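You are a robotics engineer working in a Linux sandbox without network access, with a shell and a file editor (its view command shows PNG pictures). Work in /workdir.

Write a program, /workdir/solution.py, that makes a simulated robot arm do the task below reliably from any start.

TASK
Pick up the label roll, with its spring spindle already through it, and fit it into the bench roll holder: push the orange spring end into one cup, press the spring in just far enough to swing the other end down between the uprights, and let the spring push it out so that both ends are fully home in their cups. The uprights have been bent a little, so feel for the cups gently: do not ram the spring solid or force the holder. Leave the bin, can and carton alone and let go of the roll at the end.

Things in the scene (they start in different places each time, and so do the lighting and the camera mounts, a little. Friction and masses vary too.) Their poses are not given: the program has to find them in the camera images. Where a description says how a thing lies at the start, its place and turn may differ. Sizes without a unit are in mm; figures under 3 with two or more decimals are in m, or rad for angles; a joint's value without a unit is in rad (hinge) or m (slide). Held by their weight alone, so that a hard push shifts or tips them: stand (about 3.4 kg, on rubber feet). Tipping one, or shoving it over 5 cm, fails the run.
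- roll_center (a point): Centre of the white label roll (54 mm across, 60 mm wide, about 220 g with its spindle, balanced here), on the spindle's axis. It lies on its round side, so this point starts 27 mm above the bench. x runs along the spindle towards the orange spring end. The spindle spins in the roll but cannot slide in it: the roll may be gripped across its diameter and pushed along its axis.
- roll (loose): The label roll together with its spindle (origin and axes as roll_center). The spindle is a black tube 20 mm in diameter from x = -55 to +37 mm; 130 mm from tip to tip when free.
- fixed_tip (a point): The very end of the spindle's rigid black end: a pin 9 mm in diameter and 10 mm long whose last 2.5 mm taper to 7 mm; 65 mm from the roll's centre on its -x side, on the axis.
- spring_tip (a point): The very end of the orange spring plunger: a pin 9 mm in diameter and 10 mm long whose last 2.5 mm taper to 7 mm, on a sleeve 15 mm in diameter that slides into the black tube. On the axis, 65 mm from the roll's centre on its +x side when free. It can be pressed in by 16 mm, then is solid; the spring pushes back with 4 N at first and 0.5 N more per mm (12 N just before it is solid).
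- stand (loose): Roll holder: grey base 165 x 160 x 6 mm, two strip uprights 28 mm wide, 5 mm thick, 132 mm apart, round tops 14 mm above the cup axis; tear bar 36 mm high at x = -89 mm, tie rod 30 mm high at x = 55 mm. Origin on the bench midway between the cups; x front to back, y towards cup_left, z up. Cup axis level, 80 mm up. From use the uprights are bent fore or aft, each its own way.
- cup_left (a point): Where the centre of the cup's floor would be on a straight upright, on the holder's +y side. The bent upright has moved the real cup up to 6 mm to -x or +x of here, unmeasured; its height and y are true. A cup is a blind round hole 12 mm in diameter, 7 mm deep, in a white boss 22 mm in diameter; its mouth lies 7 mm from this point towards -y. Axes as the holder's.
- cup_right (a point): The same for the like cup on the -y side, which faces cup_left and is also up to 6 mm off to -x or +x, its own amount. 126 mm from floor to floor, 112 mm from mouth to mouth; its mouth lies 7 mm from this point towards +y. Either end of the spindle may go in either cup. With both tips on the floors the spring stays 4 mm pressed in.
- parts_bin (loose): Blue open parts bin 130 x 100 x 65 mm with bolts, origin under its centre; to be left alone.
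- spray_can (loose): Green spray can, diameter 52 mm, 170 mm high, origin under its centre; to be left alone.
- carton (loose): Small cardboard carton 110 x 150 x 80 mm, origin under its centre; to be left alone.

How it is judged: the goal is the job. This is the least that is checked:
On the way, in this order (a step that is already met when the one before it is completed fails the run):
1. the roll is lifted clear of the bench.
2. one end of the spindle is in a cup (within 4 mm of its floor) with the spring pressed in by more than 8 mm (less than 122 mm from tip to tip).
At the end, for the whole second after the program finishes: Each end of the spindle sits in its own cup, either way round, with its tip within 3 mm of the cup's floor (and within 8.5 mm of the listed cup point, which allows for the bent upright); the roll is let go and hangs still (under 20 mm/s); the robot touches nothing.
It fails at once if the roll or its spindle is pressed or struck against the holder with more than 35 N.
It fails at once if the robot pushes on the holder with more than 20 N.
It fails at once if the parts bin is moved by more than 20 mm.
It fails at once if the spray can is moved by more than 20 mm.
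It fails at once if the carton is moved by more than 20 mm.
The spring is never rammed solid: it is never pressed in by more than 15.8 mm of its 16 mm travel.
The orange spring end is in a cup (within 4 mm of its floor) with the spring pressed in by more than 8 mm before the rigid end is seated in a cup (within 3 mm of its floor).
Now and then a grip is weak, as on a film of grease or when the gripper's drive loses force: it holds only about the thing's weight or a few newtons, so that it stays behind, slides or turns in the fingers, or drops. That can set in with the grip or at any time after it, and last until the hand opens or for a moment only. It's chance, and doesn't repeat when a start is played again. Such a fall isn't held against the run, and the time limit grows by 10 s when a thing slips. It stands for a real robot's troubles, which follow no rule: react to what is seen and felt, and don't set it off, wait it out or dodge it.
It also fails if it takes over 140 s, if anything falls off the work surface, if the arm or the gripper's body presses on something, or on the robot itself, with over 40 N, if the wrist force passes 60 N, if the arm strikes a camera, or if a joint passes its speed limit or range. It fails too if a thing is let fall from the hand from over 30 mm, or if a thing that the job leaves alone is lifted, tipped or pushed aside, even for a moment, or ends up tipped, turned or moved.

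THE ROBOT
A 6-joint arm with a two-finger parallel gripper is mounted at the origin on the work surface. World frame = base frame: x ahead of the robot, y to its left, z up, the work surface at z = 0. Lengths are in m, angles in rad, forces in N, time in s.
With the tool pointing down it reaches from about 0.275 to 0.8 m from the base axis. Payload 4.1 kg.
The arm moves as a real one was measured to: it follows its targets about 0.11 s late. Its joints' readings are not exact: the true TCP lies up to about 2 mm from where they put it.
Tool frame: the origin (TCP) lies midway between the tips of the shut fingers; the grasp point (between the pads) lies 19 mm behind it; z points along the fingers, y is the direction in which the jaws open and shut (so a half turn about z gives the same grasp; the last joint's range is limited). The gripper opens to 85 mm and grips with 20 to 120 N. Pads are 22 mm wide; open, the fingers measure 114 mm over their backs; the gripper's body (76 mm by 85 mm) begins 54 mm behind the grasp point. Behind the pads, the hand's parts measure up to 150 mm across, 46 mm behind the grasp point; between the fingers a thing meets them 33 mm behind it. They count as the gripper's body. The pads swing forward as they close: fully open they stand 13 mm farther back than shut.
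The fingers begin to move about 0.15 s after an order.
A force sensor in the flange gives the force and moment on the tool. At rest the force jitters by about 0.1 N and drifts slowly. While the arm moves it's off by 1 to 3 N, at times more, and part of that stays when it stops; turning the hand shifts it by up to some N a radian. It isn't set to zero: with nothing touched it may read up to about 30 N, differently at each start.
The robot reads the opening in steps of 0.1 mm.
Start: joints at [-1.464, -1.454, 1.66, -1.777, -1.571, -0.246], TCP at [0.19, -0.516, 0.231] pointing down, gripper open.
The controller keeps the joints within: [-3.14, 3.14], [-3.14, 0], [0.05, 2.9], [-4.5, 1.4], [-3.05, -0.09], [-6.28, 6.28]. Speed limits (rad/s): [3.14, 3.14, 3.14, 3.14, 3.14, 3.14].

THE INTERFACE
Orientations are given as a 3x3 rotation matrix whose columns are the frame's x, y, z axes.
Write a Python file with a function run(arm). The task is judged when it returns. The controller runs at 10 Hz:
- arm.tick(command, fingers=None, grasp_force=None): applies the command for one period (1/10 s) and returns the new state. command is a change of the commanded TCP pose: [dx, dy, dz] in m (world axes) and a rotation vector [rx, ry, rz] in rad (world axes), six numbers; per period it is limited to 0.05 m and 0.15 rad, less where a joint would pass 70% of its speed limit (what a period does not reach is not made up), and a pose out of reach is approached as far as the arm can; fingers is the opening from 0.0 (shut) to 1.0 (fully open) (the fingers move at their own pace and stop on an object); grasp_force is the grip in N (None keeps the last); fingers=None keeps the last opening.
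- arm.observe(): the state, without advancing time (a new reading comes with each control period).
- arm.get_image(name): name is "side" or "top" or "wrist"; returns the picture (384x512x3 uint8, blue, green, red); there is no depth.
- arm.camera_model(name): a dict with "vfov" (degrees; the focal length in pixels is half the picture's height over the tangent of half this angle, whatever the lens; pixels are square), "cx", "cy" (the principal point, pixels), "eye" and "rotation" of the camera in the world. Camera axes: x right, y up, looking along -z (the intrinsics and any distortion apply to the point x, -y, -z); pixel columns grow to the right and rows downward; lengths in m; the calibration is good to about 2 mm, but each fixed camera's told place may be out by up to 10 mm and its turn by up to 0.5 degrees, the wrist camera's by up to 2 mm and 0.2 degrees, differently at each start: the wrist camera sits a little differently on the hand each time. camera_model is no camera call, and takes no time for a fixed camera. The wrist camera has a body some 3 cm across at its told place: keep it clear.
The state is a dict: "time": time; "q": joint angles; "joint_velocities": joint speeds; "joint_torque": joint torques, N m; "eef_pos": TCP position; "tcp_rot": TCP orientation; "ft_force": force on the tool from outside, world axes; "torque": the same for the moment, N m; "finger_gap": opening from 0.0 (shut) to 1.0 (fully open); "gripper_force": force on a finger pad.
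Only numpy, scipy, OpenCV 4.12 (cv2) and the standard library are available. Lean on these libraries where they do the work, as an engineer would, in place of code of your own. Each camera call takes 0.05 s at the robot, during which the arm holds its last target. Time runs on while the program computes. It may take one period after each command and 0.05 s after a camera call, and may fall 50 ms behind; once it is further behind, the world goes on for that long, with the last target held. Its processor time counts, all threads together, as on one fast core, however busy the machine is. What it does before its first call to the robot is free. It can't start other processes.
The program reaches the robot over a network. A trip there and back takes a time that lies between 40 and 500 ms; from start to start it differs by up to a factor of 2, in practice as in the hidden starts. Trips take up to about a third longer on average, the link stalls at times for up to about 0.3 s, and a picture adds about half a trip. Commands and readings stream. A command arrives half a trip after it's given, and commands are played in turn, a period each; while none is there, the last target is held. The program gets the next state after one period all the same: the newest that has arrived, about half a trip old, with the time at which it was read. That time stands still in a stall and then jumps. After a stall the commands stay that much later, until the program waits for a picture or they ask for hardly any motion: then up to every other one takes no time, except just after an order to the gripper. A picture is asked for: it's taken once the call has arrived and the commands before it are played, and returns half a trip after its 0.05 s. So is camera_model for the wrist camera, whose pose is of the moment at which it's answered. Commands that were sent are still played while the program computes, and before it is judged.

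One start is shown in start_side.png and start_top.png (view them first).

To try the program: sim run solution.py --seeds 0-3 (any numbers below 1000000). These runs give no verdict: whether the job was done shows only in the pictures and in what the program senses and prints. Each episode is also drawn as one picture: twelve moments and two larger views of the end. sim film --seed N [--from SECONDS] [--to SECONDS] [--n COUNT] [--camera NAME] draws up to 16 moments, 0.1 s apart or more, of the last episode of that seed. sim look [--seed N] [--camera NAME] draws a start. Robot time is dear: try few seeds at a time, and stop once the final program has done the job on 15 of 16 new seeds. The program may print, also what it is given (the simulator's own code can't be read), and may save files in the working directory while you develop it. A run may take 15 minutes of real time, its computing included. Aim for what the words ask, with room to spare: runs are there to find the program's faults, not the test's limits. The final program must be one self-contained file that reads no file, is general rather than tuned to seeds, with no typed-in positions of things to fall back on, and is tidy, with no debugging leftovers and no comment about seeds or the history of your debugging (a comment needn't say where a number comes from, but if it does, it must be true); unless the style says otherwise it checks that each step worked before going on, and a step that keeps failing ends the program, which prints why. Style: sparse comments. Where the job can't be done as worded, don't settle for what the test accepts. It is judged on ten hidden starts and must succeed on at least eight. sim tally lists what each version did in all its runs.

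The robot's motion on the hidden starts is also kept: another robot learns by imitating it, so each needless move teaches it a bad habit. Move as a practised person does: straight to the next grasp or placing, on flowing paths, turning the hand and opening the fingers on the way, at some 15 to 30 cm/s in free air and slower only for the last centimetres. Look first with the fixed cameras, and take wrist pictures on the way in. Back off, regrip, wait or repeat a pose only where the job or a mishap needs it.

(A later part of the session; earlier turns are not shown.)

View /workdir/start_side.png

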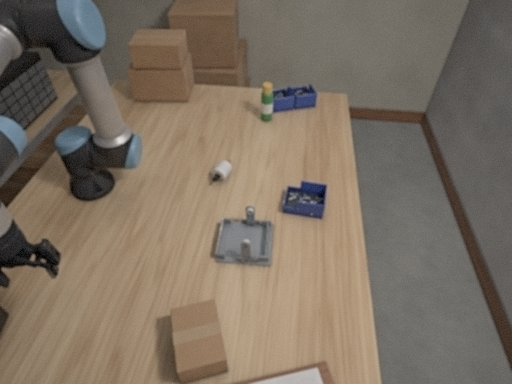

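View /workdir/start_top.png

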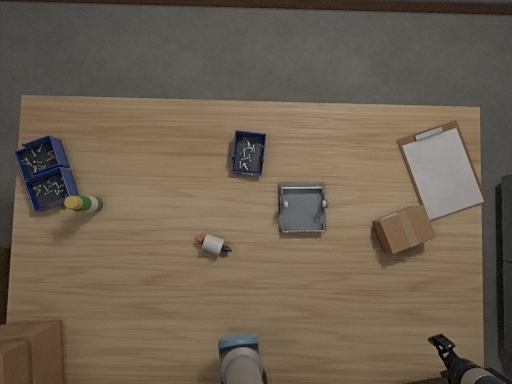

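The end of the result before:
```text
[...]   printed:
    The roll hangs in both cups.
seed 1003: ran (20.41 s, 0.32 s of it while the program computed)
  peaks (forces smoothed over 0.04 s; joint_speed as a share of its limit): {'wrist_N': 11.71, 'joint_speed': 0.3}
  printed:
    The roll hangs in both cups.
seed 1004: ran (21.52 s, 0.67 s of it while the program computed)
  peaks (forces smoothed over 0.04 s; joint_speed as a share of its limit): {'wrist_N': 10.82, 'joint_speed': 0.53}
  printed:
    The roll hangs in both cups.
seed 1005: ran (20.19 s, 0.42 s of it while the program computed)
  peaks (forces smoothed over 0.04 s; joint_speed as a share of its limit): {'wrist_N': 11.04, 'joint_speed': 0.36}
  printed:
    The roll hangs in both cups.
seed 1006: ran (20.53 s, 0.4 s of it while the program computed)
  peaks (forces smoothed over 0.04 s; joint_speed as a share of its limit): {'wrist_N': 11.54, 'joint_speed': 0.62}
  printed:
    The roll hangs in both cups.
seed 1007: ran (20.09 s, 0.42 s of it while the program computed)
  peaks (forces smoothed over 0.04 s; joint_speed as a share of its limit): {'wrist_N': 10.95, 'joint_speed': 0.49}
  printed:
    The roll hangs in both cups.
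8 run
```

```bash
cd /workdir && sim run solution.py --seeds 1008-1015 2>&1 | tail -80; ls pics | tail -30
```

```bash
cd /workdir && cat solution.py
```

```text
seed 1008: ran (20.93 s, 0.33 s of it while the program computed)
  peaks (forces smoothed over 0.04 s; joint_speed as a share of its limit): {'wrist_N': 11.55, 'joint_speed': 0.57}
  printed:
    The roll hangs in both cups.
seed 1009: ran (27.33 s, 0.81 s of it while the program computed)
  peaks (forces smoothed over 0.04 s; joint_speed as a share of its limit): {'wrist_N': 11.56, 'joint_speed': 0.35}
  printed:
    Laying the roll down: the grip has gone weak.
    The roll hangs in both cups.
seed 1010: ran (22.89 s, 0.34 s of it while the program computed)
  peaks (forces smoothed over 0.04 s; joint_speed as a share of its limit): {'wrist_N': 11.46, 'joint_speed': 0.24}
  printed:
    The roll hangs in both cups.
seed 1011: ran (22.76 s, 0.32 s of it while the program computed)
  peaks (forces smoothed over 0.04 s; joint_speed as a share of its limit): {'wrist_N': 11.31, 'joint_speed': 0.25}
  printed:
    The roll hangs in both cups.
seed 1012: ran (21.38 s, 0.38 s of it while the program computed)
  peaks (forces smoothed over 0.04 s; joint_speed as a share of its limit): {'wrist_N': 10.94, 'joint_speed': 0.38}
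  printed:
    The roll hangs in both cups.
seed 1013: ran (19.76 s, 0.24 s of it while the program computed)
  peaks (forces smoothed over 0.04 s; joint_speed as a share of its limit): {'wrist_N': 11.09, 'joint_speed': 0.22}
  printed:
    The roll hangs in both cups.
seed 1014: ran (23.6 s, 0.25 s of it while the program computed)
  peaks (forces smoothed over 0.04 s; joint_speed as a share of its limit): {'wrist_N': 12.24, 'joint_speed': 0.37}
  printed:
    The roll hangs in both cups.
seed 1015: ran (22.79 s, 0.29 s of it while the program computed)
  peaks (forces smoothed over 0.04 s; joint_speed as a share of its limit): {'wrist_N': 11.19, 'joint_speed': 0.34}
  printed:
    The roll hangs in both cups.
seed 1008 drawn, picture: /workdir/pics/film_45_1008.png
seed 1009 drawn, picture: /workdir/pics/film_45_1009.png
seed 1010 drawn, picture: /workdir/pics/film_45_1010.png
seed 1011 drawn, picture: /workdir/pics/film_45_1011.png
seed 1012 drawn, picture: /workdir/pics/film_45_1012.png
seed 1013 drawn, picture: /workdir/pics/film_45_1013.png
seed 1014 drawn, picture: /workdir/pics/film_45_1014.png
seed 1015 drawn, picture: /workdir/pics/film_45_1015.png
8 run
film_45_1012.png
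film_45_1013.png
film_45_1014.png
film_45_1015.png
film_4_0.png
film_4_1.png
film_4_2.png
film_5_0.png
film_8_0.png
film_8_1.png
film_8_2.png
look_1.png
look_10.png
look_11.png
look_12.png
look_13.png
look_14.png
look_15.png
look_16.png
look_17.png
look_18.png
look_19.png
look_2.png
look_3.png
look_4.png
look_5.png
look_6.png
look_7.png
look_8.png
look_9.png
```

```text
"""Fit the label roll, spring end first, into the bench roll holder.

A pose is [x, y, z, yaw, pitch, lean]: its x axis runs along the spindle towards the spring end,
positive pitch lowers that end, and lean is the turn about the spindle.
"""
from itertools import product

import cv2
import numpy as np
from scipy import ndimage, optimize, spatial
from scipy.spatial.transform import Rotation

MM = 1e-3
DEG = np.pi / 180
UP = np.array([0.0, 0.0, 1.0])
FLIP = np.diag([1.0, -1.0, -1.0])

ROLL_RADIUS = 27 * MM
HALF_LENGTH = 65 * MM
CUP_HEIGHT = 80 * MM
CUP_DEPTH = 7 * MM
MOUTH_SPAN = 112 * MM
BASE_CENTRE = -11 * MM   # along the holder's x

GRIP_FORCE = 60.0
GRIP_DEPTH = 16 * MM     # roll axis behind the TCP
OPEN_GAP = 85 * MM
READY_GAP = 66 * MM
GRIP_GAP = 40 * MM       # emptied fingers stop here, clear of a roll that falls beneath them
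TILT = 13.5 * DEG        # carries the rigid end over its upright
PIVOT_DEPTH = 1.8 * MM   # where the tilted pin crosses the cup's axis
PRESSED = CUP_DEPTH + 13.6 * MM  # between clearing the second cup and going solid
SEARCH = MM * np.array([(0, 0), (0, 2.5), (0, -2.5), (2.5, 0), (-2.5, 0), (0, 5), (0, -5),
                        (3, 3), (-3, -3), (3, -3), (-3, 3), (5, 0), (-5, 0)])

LATTICE = 0.7 * MM
BENCH_ORIGIN, BENCH_SHAPE, BENCH_STEP = np.array([0.15, -0.65]), (350, 650), 2 * MM


class Failure(Exception):
    """The job cannot go on."""


class Dropped(Exception):
    """The roll is no longer in the hand."""


class Slipped(Exception):
    """The roll has moved in the fingers."""


# ---------------------------------------------------------------- geometry

def make_pose(point, yaw, pitch=0.0, lean=0.0):
    return np.r_[point, yaw, pitch, lean]


def frame(pose):
    return Rotation.from_euler("ZYX", pose[3:6]).as_matrix()


def heading(yaw, pitch=0.0):
    return np.array([np.cos(yaw) * np.cos(pitch), np.sin(yaw) * np.cos(pitch), -np.sin(pitch)])


def axis(pose):
    return heading(pose[3], pose[4])


def angles(direction):
    return np.arctan2(direction[1], direction[0]), np.arctan2(-direction[2], np.hypot(*direction[:2]))


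def wrap(angle):
    return (angle + np.pi) % (2 * np.pi) - np.pi


def shifted(pose, offset):
    return np.r_[pose[:3] + offset, pose[3:]]


def relative(base, pose):
    """The pose in the base's frame, without lean; a grip is the roll relative to the hand."""
    back = frame(base).T
    return make_pose(back @ (pose[:3] - base[:3]), *angles(back @ axis(pose)))


def carried(hand, grip):
    yaw, pitch = angles(frame(hand) @ axis(grip))
    return make_pose(hand[:3] + frame(hand) @ grip[:3], hand[3] + wrap(yaw - hand[3]), pitch)


def holding(roll, grip):
    """The hand pose that puts the gripped roll at the given pose."""
    hand = roll - make_pose(np.zeros(3), grip[3], grip[4])
    return shifted(hand, -frame(hand) @ grip[:3])


def lowest(roll):
    """Height of the roll's lowest point."""
    slope = abs(np.sin(roll[4]))
    return roll[2] - max(ROLL_RADIUS * np.cos(roll[4]) + 30 * MM * slope, 4 * MM + HALF_LENGTH * slope)


# ---------------------------------------------------------------- vision

def sample(image, pixels):
    return cv2.remap(image, pixels.astype(np.float32), None, cv2.INTER_LINEAR)


class View:
    """A picture with its camera."""

    def __init__(self, image, model):
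        self.image = image
        self.focal = image.shape[0] / 2 / np.tan(model["vfov"] * DEG / 2)
        self.centre = np.array([model["cx"], model["cy"]])
        self.eye = np.asarray(model["eye"])
        self.rot = np.asarray(model["rotation"]) @ FLIP
        colour = cv2.cvtColor(image, cv2.COLOR_BGR2YCrCb) * np.float32([1, 2, 2])
        colour = cv2.GaussianBlur(colour, (0, 0), 0.7)
        self.gradient = [cv2.Sobel(colour, -1, dx, 1 - dx, scale=1 / 8) for dx in (1, 0)]

    def project(self, points):
        local = (points - self.eye) @ self.rot
        return self.centre + self.focal * local[..., :2] / np.maximum(local[..., 2:], MM)

    def contrast(self, pixels, normals):
        gx, gy = (sample(g, pixels) for g in self.gradient)
        return np.linalg.norm(gx * normals[:, None, :1] + gy * normals[:, None, 1:], axis=-1)

    def plan(self, height):
        """Relative brightness, greyness and redness on a level plane; rows run along x, columns along y."""
        grid = np.moveaxis(np.indices(BENCH_SHAPE), 0, -1) * BENCH_STEP + BENCH_ORIGIN
        plan = sample(self.image, self.project(np.dstack([grid, np.full(BENCH_SHAPE, height)])))
        seen = plan.any(axis=2)
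        blue, green, red = cv2.split(cv2.GaussianBlur(plan.astype(np.float32), (0, 0), 1))
        light = blue + green + red
        tint = np.abs(red - blue) / (red + blue + 10)
        grey = np.clip((np.percentile(tint[seen], 65) - 0.05 - tint) / 0.06, 0, 1) * seen
        return light / np.median(light[seen]), grey, (red - green) / (red + green + 30)


def spot_holder(view):
    """Rough pose of the holder's square grey base, or None."""
    step = 2 * BENCH_STEP
    grey = cv2.pyrDown(view.plan(15 * MM)[1].astype(np.float32))
    x, y = (np.indices((63, 63)) - 31) * step
    best, found = 0.6, None
    for yaw in np.arange(-45, 45, 2) * DEG:
        size = np.maximum(abs(x * np.cos(yaw) + y * np.sin(yaw)), abs(y * np.cos(yaw) - x * np.sin(yaw)))
        inside = np.clip((82 * MM - size) / step + 0.5, 0, 1)
        around = np.clip((94 * MM - size) / step + 0.5, 0, 1) - inside
        score = cv2.filter2D(grey, -1, inside / inside.sum() - around / around.sum())
        if score.max() > best:
            best = score.max()
            centre = np.r_[BENCH_ORIGIN + step * np.argwhere(score == best)[0], 0]
            found = make_pose(centre - BASE_CENTRE * heading(yaw), yaw)
    return found


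def spot_roll(view):
    """Rough pose of a level roll, from its orange end, white body and black end; or None."""
    light, grey, redness = view.plan(ROLL_RADIUS + 6 * MM)
    orange = cv2.morphologyEx(cv2.blur(redness, (3, 3)), cv2.MORPH_TOPHAT, np.ones((15, 15)))
    white = grey * np.clip((light - 0.45) / 0.45, 0, 1.2)
    peaks = np.argwhere((orange == ndimage.maximum_filter(orange, 9)) & (orange > 0.02) & (light > 0.3))
    peaks = peaks[np.linalg.norm(BENCH_ORIGIN + BENCH_STEP * peaks, axis=1) < 0.82]
    if not len(peaks):
        return None
    peaks = peaks[np.argsort(-orange[tuple(peaks.T)])[:100]]
    peaks = (peaks[:, None] + 2 * (np.argwhere(np.ones((3, 3))) - 1)).reshape(-1, 2)
    yaws = np.arange(0, 360, 4) * DEG
    ahead = np.c_[np.cos(yaws), np.sin(yaws)]
    centres = peaks[:, None] - ahead * 49 * MM / BENCH_STEP

    def mean(image, along, across):
        offsets = [ahead * a + ahead[:, ::-1] * [-b, b] for a in along for b in across]
        return np.mean([sample(image, (centres + o * MM / BENCH_STEP)[..., ::-1]) for o in offsets], axis=0)

    nose = np.tanh(mean(orange, (43, 49, 55), (0,)) / 0.09)
    body = np.minimum(mean(white, (-22, 0, 20), (-20, 0, 20)), 1) ** 2
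    tail = np.clip(1.1 - mean(light, (-44, -52), (0,)) / (mean(light, (-15, 10), (-10, 10)) + 0.05), 0, 1)
    beside = np.maximum(*(mean(white, (-20, 0, 20), (side,)) for side in (-42, 42)))
    score = nose * body * tail * (1 - 0.6 * np.minimum(beside, 1))
    i, j = np.unravel_index(score.argmax(), score.shape)
    if score[i, j] < 0.09:
        return None
    return make_pose([*(BENCH_ORIGIN + BENCH_STEP * centres[i, j]), ROLL_RADIUS], yaws[j])


class Outline:
    """Edge points on coaxial cylinders: lengths in mm, angles in degrees from the camera's side."""

    def __init__(self, view, pose):
        self.view = view
        offset = view.eye - pose[:3]
        self.eye_along = offset @ axis(pose) / MM
        self.eye_off = np.linalg.norm(np.cross(offset, axis(pose))) / MM
        self.rows = []

    def sides(self, start, end, radius, count):
        graze = np.arccos(radius / self.eye_off)
        self.rows += [(x, radius, a, 0) for a in (-graze, graze) for x in np.linspace(start, end, count)]

    def arc(self, x, radius, first, last, count):
        self.rows += [(x, radius, a * DEG, 1) for a in np.linspace(first, last, count)]

    def project(self, pose, shifts=np.zeros((1, 3))):
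        """Pixels of the edge points under each shift of the pose, and their unit normals."""
        x, radius, angle, is_arc = np.array(self.rows).T[..., None]
        along = axis(pose)
        side = np.cross(along, self.view.eye - pose[:3])
        side /= np.linalg.norm(side)
        near = np.cross(side, along)
        points = pose[:3] + MM * (x * along + radius * (np.cos(angle) * near + np.sin(angle) * side))
        tangent = np.where(is_arc, np.cos(angle) * side - np.sin(angle) * near, along)
        step = self.view.project(points + 0.1 * MM * tangent) - self.view.project(points)
        normals = step[:, ::-1] * [1, -1] / np.linalg.norm(step, axis=1, keepdims=True)
        return self.view.project(points[:, None] + shifts), normals


def roll_outline(view, pose, plunger=True):
    edges = Outline(view, pose)
    in_hand = edges.eye_off < 175 and np.linalg.norm(view.eye - pose[:3]) < 190 * MM
    edges.sides(-5 if in_hand else -27, 28, 26.9, 14)
    edges.arc(30.9, 9.7, -65, 65, 9)
    edges.sides(32.5, 36, 9.7, 3)
    edges.arc(37.4, 7.4, -65, 65, 9)
    for end in (1,) if in_hand else (1, -1):
        edges.arc(29.8 * end, 26.9, -70, 70, 12)
        if edges.eye_along * end > 45:
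            edges.arc(29.8 * end, 26.9, 95, 140, 6)
            edges.arc(29.8 * end, 26.9, -95, -140, 6)
            edges.arc(30.4 * end, 13.8, -110, 110, 13)
    if in_hand:
        edges.arc(30.4, 20.6, -110, 110, 13)
    else:
        edges.sides(-54, -40, 9.7, 6)
    if plunger:
        edges.sides(40, 54, 7.3, 8)
        edges.sides(56.5, 62, 4.4, 5)
        edges.arc(65, 3.5, *((130, 230) if edges.eye_along > 65 else (-50, 50)), 7)
    if plunger and not in_hand:
        edges.arc(-65, 3.5, -35, 35, 5)
    # The roll's rim hides the spindle just beyond a face that is turned away.
    front, rear = (30 + max(0, 30 - edges.eye_along * end) * 27 / (edges.eye_off - 27) for end in (1, -1))
    edges.rows = [row for row in edges.rows if row[1] > 25 or not -rear < row[0] < front]
    return edges


def boss_outline(view, pose):
    """The boss and its upright's round top, for a pose at the cup's mouth pointing inwards."""
    edges = Outline(view, pose)
    edges.sides(1.2, 7.5, 11.1, 8)
    if edges.eye_along < -40:
        edges.arc(0, 11, 105, 255, 14)
        edges.arc(0, 11, -70, 70, 8)
        edges.arc(0, 6, -60, 60, 7)
    else:
        edges.arc(0, 11, -70, 70, 18)
    edges.arc(10, 11 if edges.eye_along < 25 else 14, -60, 60, 8)
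    edges.arc(15, 14, -60, 60, 8)
    return edges


def cover_map(view, outline, pose, along, across):
    """A fine lattice of shifts in the pose's x-y plane, and how well the outline covers edges under each."""
    grid = np.meshgrid(*(np.linspace(-r, r, 2 * int(r / LATTICE) + 1) for r in (along, across)), indexing="ij")
    shifts = np.dstack(grid) @ frame(pose)[:, :2].T
    contrast = view.contrast(*outline(view, pose).project(pose, shifts.reshape(-1, 3)))
    return shifts, np.mean(contrast / (contrast + 5), axis=0).reshape(shifts.shape[:2])


def slide(view, outline, pose, along, across):
    """Shift the pose to where its outline best covers the picture's edges; also returns how well."""
    shifts, cover = cover_map(view, outline, pose, along, across)
    return shifted(pose, shifts.reshape(-1, 3)[cover.argmax()]), cover.max()


def snap(view, outline, start, spread, reaches):
    """Fit the pose to the picture's edges, within a prior spread; also returns the share of edges found."""
    expand = np.diag(spread)[:, np.flatnonzero(spread)]
    x = np.zeros(expand.shape[1])
    for reach in reaches:
        edges = outline(view, start + expand @ x)
        pixels, normals = edges.project(start + expand @ x)
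        steps = np.arange(-reach, reach + 0.1, 0.25)
        contrast = view.contrast(pixels + steps[:, None] * normals[:, None], normals)
        peak = contrast == ndimage.maximum_filter1d(contrast, 5, axis=1)
        peak[:, [0, -1]] = False
        merit = peak * contrast * np.exp(-(steps / reach) ** 2)
        weight = np.clip(merit.max(axis=1) / 5, 0, 1)
        target = pixels[:, 0] + steps[merit.argmax(axis=1), None] * normals

        def gaps(x):
            return np.sum((edges.project(start + expand @ x)[0][:, 0] - target) * normals, axis=1)

        gap, slope = gaps(x), optimize.approx_fprime(x, gaps, 1e-4)
        x = x + optimize.least_squares(
            lambda d: np.r_[weight * (gap + slope @ d), 0.4 * (x + d)], np.zeros_like(x),
            lambda d: np.r_[weight[:, None] * slope, 0.4 * np.eye(len(x))],
            loss="cauchy", f_scale=reach / 3, max_nfev=12).x
    return start + expand @ x, np.mean((np.abs(gaps(x)) < 0.8) & (weight > 0.4))


def fit_mouth(view, guess, yaw, along, across):
    """Centre of the mouth of the cup that runs inwards along yaw, or None."""
    pose = slide(view, boss_outline, make_pose([*guess[:2], CUP_HEIGHT], yaw), along, across)[0]
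    pose, share = snap(view, boss_outline, pose, [3 * MM, 3 * MM, 0, 0.02, 0, 0], (2, 1.5))
    return pose[:3] if share > 0.4 else None


def fit_mouths(view, centre, yaw):
    """Front and rear mouths about a rough centre, sought as a pair; None if they do not match."""
    half = MOUTH_SPAN / 2 * heading(yaw)
    shifts, front = cover_map(view, boss_outline, make_pose(centre + half, yaw), 20 * MM, 24 * MM)
    rear = cover_map(view, boss_outline, make_pose(centre - half, yaw + np.pi), 20 * MM, 24 * MM)[1][::-1, ::-1]
    pair = front + ndimage.maximum_filter(rear, (int(5 * MM / LATTICE), int(36 * MM / LATTICE)))
    front = fit_mouth(view, centre + half + shifts.reshape(-1, 3)[pair.argmax()], yaw, MM, MM)
    rear = None if front is None else fit_mouth(view, front - 2 * half, yaw + np.pi, 3 * MM, 18 * MM)
    if rear is None or abs(np.linalg.norm(front - rear) - MOUTH_SPAN) > 3.5 * MM:
        return None
    return front, rear


def fit_roll(view, guess, plunger=True, lying=False):
    """The roll's pose near a guess, or None; searches widely if it has slid or turned."""
    def outline(view, pose):
        return roll_outline(view, pose, plunger)

    def refine(pose):
        pose = snap(view, outline, pose, [5 * MM, 5 * MM, 4 * MM, 0.1, 0, 0], (3, 2))[0]
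        pose, share = snap(view, outline, pose, [3 * MM, 3 * MM, 3 * MM, 0.05, 0.04, 0], (2, 1.5))
        return pose, share, slide(view, outline, pose, 0, 0)[1]

    def best_slides(poses, along, across, count):
        slides = [slide(view, outline, pose, along * MM, across * MM) for pose in poses]
        return [pose for pose, _ in sorted(slides, key=lambda item: -item[1])[:count]]

    def aim(pose):
        turns = range(-8, 9, 2) if lying else [0]
        poses = [pose + make_pose(np.zeros(3), turn * DEG) for turn in turns]
        return best_slides(poses, 6, 6 if lying else 3, 1)[0]

    pose, share, cover = refine(aim(guess))
< truncated lines 347-653 >
...e Dropped("the fingers met something on the way to the roll")
        hand.close()
        if hand.gap > 2 * ROLL_RADIUS + 2 * MM:
            hand.set_fingers(READY_GAP)
            raise Dropped("the fingers did not close on it squarely")
        self.grip = relative(hand.pose, roll)

    def put_back(self):
        """Lay the roll down and let go, to grip it afresh."""
        hand, legs = self.hand, []
        roll = fit_roll(hand.look(), self.held())
        if roll is not None:
            self.grip = relative(hand.pose, roll)
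        here, down = hand.target, self.grasp
        if np.linalg.norm((here - down)[:2]) > 15 * MM or self.roll[2] > ROLL_RADIUS:
            down = make_pose(self.home[:3] - GRIP_DEPTH * UP, hand.nearest_yaw(self.home[3], self.home))
            legs = [(np.r_[here[:2], max(here[2], 0.135), here[3:]], 0.12), (np.r_[down[:2], 0.13, down[3:]], 0.2)]
        # Stop short of the bench by as much as the roll can still sink in the fingers.
        spare = 18 * MM if roll is None else np.clip(self.grip[2] - 3 * MM, 3 * MM, 13 * MM)
        down = shifted(down, max(spare - lowest(carried(down, self.grip)), 0) * UP)
        if here[2] > down[2]:
            hand.move(*legs, (down, 0.15))
        hand.set_fingers(READY_GAP)
        self.roll = self.held()

    # ---- carrying

    def held(self):
        return carried(self.hand.pose, self.grip)

    def check_grip(self, view, plunger):
        """Bring the grip up to date from a picture; returns whether the roll had moved in the fingers."""
        roll = fit_roll(view, self.held(), plunger)
        if roll is None:
            raise Slipped("the roll is not where it was gripped")
        seen = relative(self.hand.pose, roll)
        slid, _, sunk, _, turned, _ = abs(seen - self.grip)
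        # Height and pitch are better known from the bench than from a picture, unless they have plainly changed.
        if sunk > 2.2 * MM or turned > 2 * DEG:
            self.grip = seen
            return True
        if plunger:
            self.grip[3] = seen[3]
            self.grip[:2] = (seen[:3] + HALF_LENGTH * (axis(seen) - axis(self.grip)))[:2]
        else:
            self.grip[0] = seen[0]
        return slid > 1.5 * MM

    def carry(self, *legs):
        """Move with the roll, then look and check that it is still held well."""
        readings = set()

        def stays_weak():
            readings.add(self.hand.state["time"])
            if not self.hand.weak():
                readings.clear()
            return len(readings) >= 3

        if not self.hand.move(*legs, stop=stays_weak):
            raise Slipped("the grip has gone weak")
        view = self.hand.look()
        self.check_grip(view, True)
        self.require_good_grip()
        return view

    def require_good_grip(self):
        if abs(self.grip[0]) > 15 * MM or abs(self.grip[4]) > 6 * DEG or self.grip[2] < 7 * MM:
            raise Slipped("the roll has moved in the fingers")

    def find_cups(self, view, yaw):
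        """Both mouths from one picture, so that their line is true to the spindle seen in it."""
        for _ in range(3):
            mouths = fit_mouths(view, self.holder[:3] * [1, 1, 0] + CUP_HEIGHT * UP, yaw)
            if mouths is not None:
                self.front, self.rear = mouths
                self.holder[:2] = (self.front + self.rear)[:2] / 2
                return
            view = self.hand.look()
        raise Failure("the cups cannot be made out")

    def approach(self):
        """Carry the roll in an arc to just before the front cup, measuring the cups on the way."""
        hand = self.hand
        start = hand.target
        yaw = min((hand.nearest_yaw(self.holder[3] + turn, self.holder) for turn in (-np.pi / 2, np.pi / 2)),
                  key=lambda yaw: abs(yaw - start[3]))
        lookout = make_pose(self.holder[:3], yaw)
        lookout = shifted(lookout, frame(lookout) @ [-0.04, -0.065, 0.18])
        legs = [(shifted(start, shift), 0.02) for shift in plan_lift(start, self.held(), self.holder)]
        clear = legs[-1][0] if legs else start
        legs += [(shifted(clear, 8 * MM * UP), 0.04 if legs else 0.08),
                 (np.r_[clear[:2], max(0.12, clear[2] + 0.1), clear[3:]], 0.25)]
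        if abs(self.grip[4]) > 6 * DEG:
            hand.move(*legs)
            raise Slipped("it could only be gripped aslant")
        self.find_cups(self.carry(*legs, (lookout, 0.28)), yaw)

        before = self.at(-12 * MM, TILT)
        view = self.carry((shifted(before, 40 * MM * UP), 0.2), (shifted(before, 18 * MM * UP), 0.1))
        front = fit_mouth(view, self.front, yaw, 4 * MM, 4 * MM)
        if front is not None:
            self.front, self.rear = front, self.rear + front - self.front
        self.sag, self.zero = hand.pose - hand.target, hand.force

    # ---- fitting

    @property
    def yaw(self):
        return self.hand.nearest_yaw(angles(self.front - self.rear)[0], self.front)

    @property
    def level(self):
        return angles(self.front - self.rear)[1]

    @property
    def pivot(self):
        return self.front + PIVOT_DEPTH * heading(self.yaw)

    def at(self, depth, pitch):
        """Hand target with the spindle through the pivot and the nose, if it were free, this deep in its cup."""
        centre = self.pivot + (depth - PIVOT_DEPTH - HALF_LENGTH) * heading(self.yaw, pitch)
        return holding(make_pose(centre, self.yaw, pitch), self.grip) - self.sag

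    def depth(self):
        roll = self.held()
        return (roll[:3] - self.pivot) @ axis(roll) + HALF_LENGTH + PIVOT_DEPTH

    def load(self):
        """Force on the roll: along the spindle, to its left, upwards."""
        return frame(self.held()).T @ (self.hand.force - self.zero)

    def push_nose(self, pitch):
        """Advance into the front cup and press the spring in; returns False on meeting the boss instead."""
        hand, sent, free, felt = self.hand, -3 * MM, -3 * MM, 0
        hand.move((self.at(sent, pitch), 0.06), blend=2)
        for _ in range(60):
            depth = self.depth()
            if depth < 4.5 * MM or felt:
                felt = felt + 1 if self.load()[0] < -3.8 else 0
                free = free if felt else max(free, depth)
            if felt >= 2 or (hand.weak() and sent < 3 * MM):
                return False
            if sent >= PRESSED or (hand.weak() and sent > CUP_DEPTH):
                return True
            # Until the nose is known to be inside, stay short of what would ram the spring against the boss.
            inside = depth >= 4.5 * MM and not felt
            sent = min(sent + 1.4 * MM, PRESSED if inside else min(free, 2 * MM) + 11 * MM)
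            hand.step(self.at(sent, pitch))
        return False

    def enter_front(self):
        """Feel for the front cup, about where it was seen."""
        hand, seen, misses = self.hand, self.front, 0
        for _ in range(9):
            offset = SEARCH[misses]
            self.front = seen + frame(make_pose(seen, self.yaw))[:, 1:] @ offset
            pitch = TILT - min(offset[1], 0) / MOUTH_SPAN
            if self.push_nose(pitch):
                return
            hand.move((self.at(-3 * MM, pitch), 0.03), blend=2)
            if not self.check_grip(hand.look(), True):
                print("The spring end did not go in; shifting it.")
                misses += 1
            self.require_good_grip()
            if hand.weak():
                raise Slipped("the grip has gone weak")
        raise Slipped("the spring end does not find its cup")

    def press(self):
        pitch = self.held()[4]
        self.hand.move((self.at(PRESSED, TILT if pitch > 6.5 * DEG else pitch), 0.018), stop=self.hand.weak, blend=3)

    def withdraw(self):
        if self.depth() > -3 * MM:
            self.hand.move((self.at(self.depth(), TILT), 0.02), (self.at(-4 * MM, TILT), 0.02), blend=3)

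    def swing(self):
        """Turn about the nose until the tail faces the rear cup; returns False if the load changes."""
        hand, before = self.hand, self.load()

        def disturbed():
            return hand.weak() or np.linalg.norm(self.load() - before) > 6.0

        # Slowly while the tail is above the boss, where a slip would land it on top.
        pitches = np.linspace(self.held()[4], self.level, 5)[1:]
        legs = [(self.at(PRESSED, pitch), 0.007 if pitch > 6 * DEG else 0.016) for pitch in pitches]
        return hand.move(*legs, stop=disturbed, blend=3)

    def ease_tail(self):
        """Yield to the spring so that it pushes the tail into the rear cup.

        Returns whether it went in and, if it caught just inside, the way in which the cup pushed it."""
        hand, sent, reached, stuck = self.hand, PRESSED, PRESSED, 0
        mouth = 2 * HALF_LENGTH - MOUTH_SPAN  # the nose's depth when the tail reaches its cup
        bias, pushes = None, []
        for _ in range(70):
            depth = self.depth()
            excess = self.load() + [spring_force(depth - CUP_DEPTH), 0, 0]
            bias = excess if bias is None else bias
            resistance = excess[0] - bias[0]
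            stuck = stuck + 1 if resistance > 3.0 else 0
            if not stuck:
                reached = depth
                if depth > mouth + 0.3 * MM:
                    bias = (bias + excess) / 2
            if stuck <= 1:
                pushes.append((excess - bias)[1:])
            if reached < mouth - 4.9 * MM:
                return True, None
            inside = reached < mouth - 1.5 * MM
            if hand.weak() or stuck > (2 if inside else 7) or resistance > 12.0:
                return False, np.mean(pushes[-3:], axis=0) if inside else None
            if stuck < 2:
                lead = 2 * MM if depth > mouth - 2 * MM else 2.6 * MM
                sent = min(sent, max(sent - 0.6 * MM, min(depth, mouth + 0.7 * MM) - lead, mouth - 6 * MM))
            hand.step(self.at(sent, self.level))
        return False, None

    def enter_rear(self):
        """Feel for the rear cup, about where it was seen; returns False if the roll slips meanwhile."""
        hand, seen = self.hand, self.rear
        across = frame(make_pose(seen, self.yaw))[:, 1:]
        search = iter(SEARCH[1:])
        for _ in range(len(SEARCH)):
            entered, push = self.ease_tail()
            if entered:
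                return True
            if hand.weak():
                return False
            hand.move((self.at(PRESSED, self.level), 0.012), blend=2)
            if self.check_grip(hand.look(), False):
                return False
            print("The rigid end met the rim of its cup; shifting it.")
            if push is not None and np.linalg.norm(push) > 0.6:
                self.rear = self.rear + across @ push * 1.6 * MM / np.linalg.norm(push)
            else:
                self.rear = seen + across @ next(search, SEARCH[0])
            hand.move((self.at(PRESSED, self.level), 0.008), blend=2)
        self.withdraw()
        raise Slipped("the rigid end does not find its cup")

    def seated(self, roll):
        place = relative(make_pose((self.front + self.rear) / 2, self.yaw), roll)
        return abs(place[0] - 1.8 * MM) < 2 * MM and abs(place[2]) < 5 * MM and abs(place[3:5]).max() < 3.5 * DEG

    def see_loose(self, guess):
        for _ in range(2):
            roll = fit_roll(self.hand.look(), guess, plunger=False)
            if roll is not None and roll[2] > CUP_HEIGHT - 10 * MM:
                return roll
        raise Dropped("it is not in the cups")

    def release(self):
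        """Let go and rise; returns the roll's pose as seen from there."""
        hand, roll = self.hand, self.held()
        hand.set_fingers(READY_GAP + 6 * MM)
        hand.move((shifted(hand.target, 15 * MM * UP), 0.1), (shifted(hand.target, 90 * MM * UP), 0.22))
        return self.see_loose(roll)

    def loosen(self):
        """Open the fingers a little about a roll that rests on the cups; returns its pose."""
        hand, squeeze = self.hand, self.depth() - CUP_DEPTH
        if squeeze > 0 and self.held()[4] > 8 * DEG:
            hand.move((shifted(hand.target, -squeeze * axis(self.held())), 0.015), blend=2)
        hand.set_fingers(61 * MM)
        return self.see_loose(self.held())

    def regrip(self, roll):
        """Close about the middle of a roll that rests on the cups."""
        hand = self.hand
        place = relative(hand.target, roll)
        middle = hand.target[:3] + frame(hand.target) @ (place[:3] * [1, 0, 1])
        self.grip = make_pose([0, 0, GRIP_DEPTH], 0)
        hand.move((holding(make_pose(middle, hand.target[3], roll[4]), self.grip), 0.08), blend=3)
        hand.close()
        self.grip = relative(hand.pose, self.see_loose(self.held()))

    def nose_in_cup(self):
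        beside = relative(self.held(), make_pose(self.pivot, 0))[1:3]
        return self.depth() > 2 * MM and np.linalg.norm(beside) < 6 * MM

    def fit(self):
        """From before the front cup to a roll that is seen hanging in both; a picture decides each next step."""
        hand, slips = self.hand, 0
        self.enter_front()
        for _ in range(10):
            moved = self.check_grip(hand.look(), False)
            slips += moved
            if moved:
                print("The roll has moved in the fingers.")
            if not self.nose_in_cup():
                self.withdraw()
                raise Slipped("the spring end has left its cup")
            if self.seated(self.held()):
                roll = self.release()
            elif hand.weak() or (moved and (slips > 1 or self.load()[0] > -5.5)):
                roll = self.loosen()
                if self.seated(roll):
                    roll = self.release()
            elif moved or self.depth() < PRESSED - 2.2 * MM:
                self.press()
                continue
            elif self.swing() and self.enter_rear():
                roll = self.release()
            else:
                continue
            if self.seated(roll):
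                return
            print("Gripping the roll again where it rests in the holder.")
            self.regrip(roll)
            self.press()
            slips = 0
        raise Failure("the roll will not go home in the cups")


def run(arm):
    job = Job(arm)
    try:
        job.survey()
        for _ in range(5):
            try:
                try:
                    job.pick()
                    job.approach()
                    job.fit()
                    print("The roll hangs in both cups.")
                    return
                except Slipped as mishap:
                    print(f"Laying the roll down: {mishap}.")
                    job.put_back()
            except Dropped as mishap:
                print(f"Picking the roll up again: {mishap}.")
                job.roll = carried(job.hand.last_felt, job.grip)
        raise Failure("the roll keeps slipping")
    except Failure as failure:
        print(f"Stopped: {failure}.")
```

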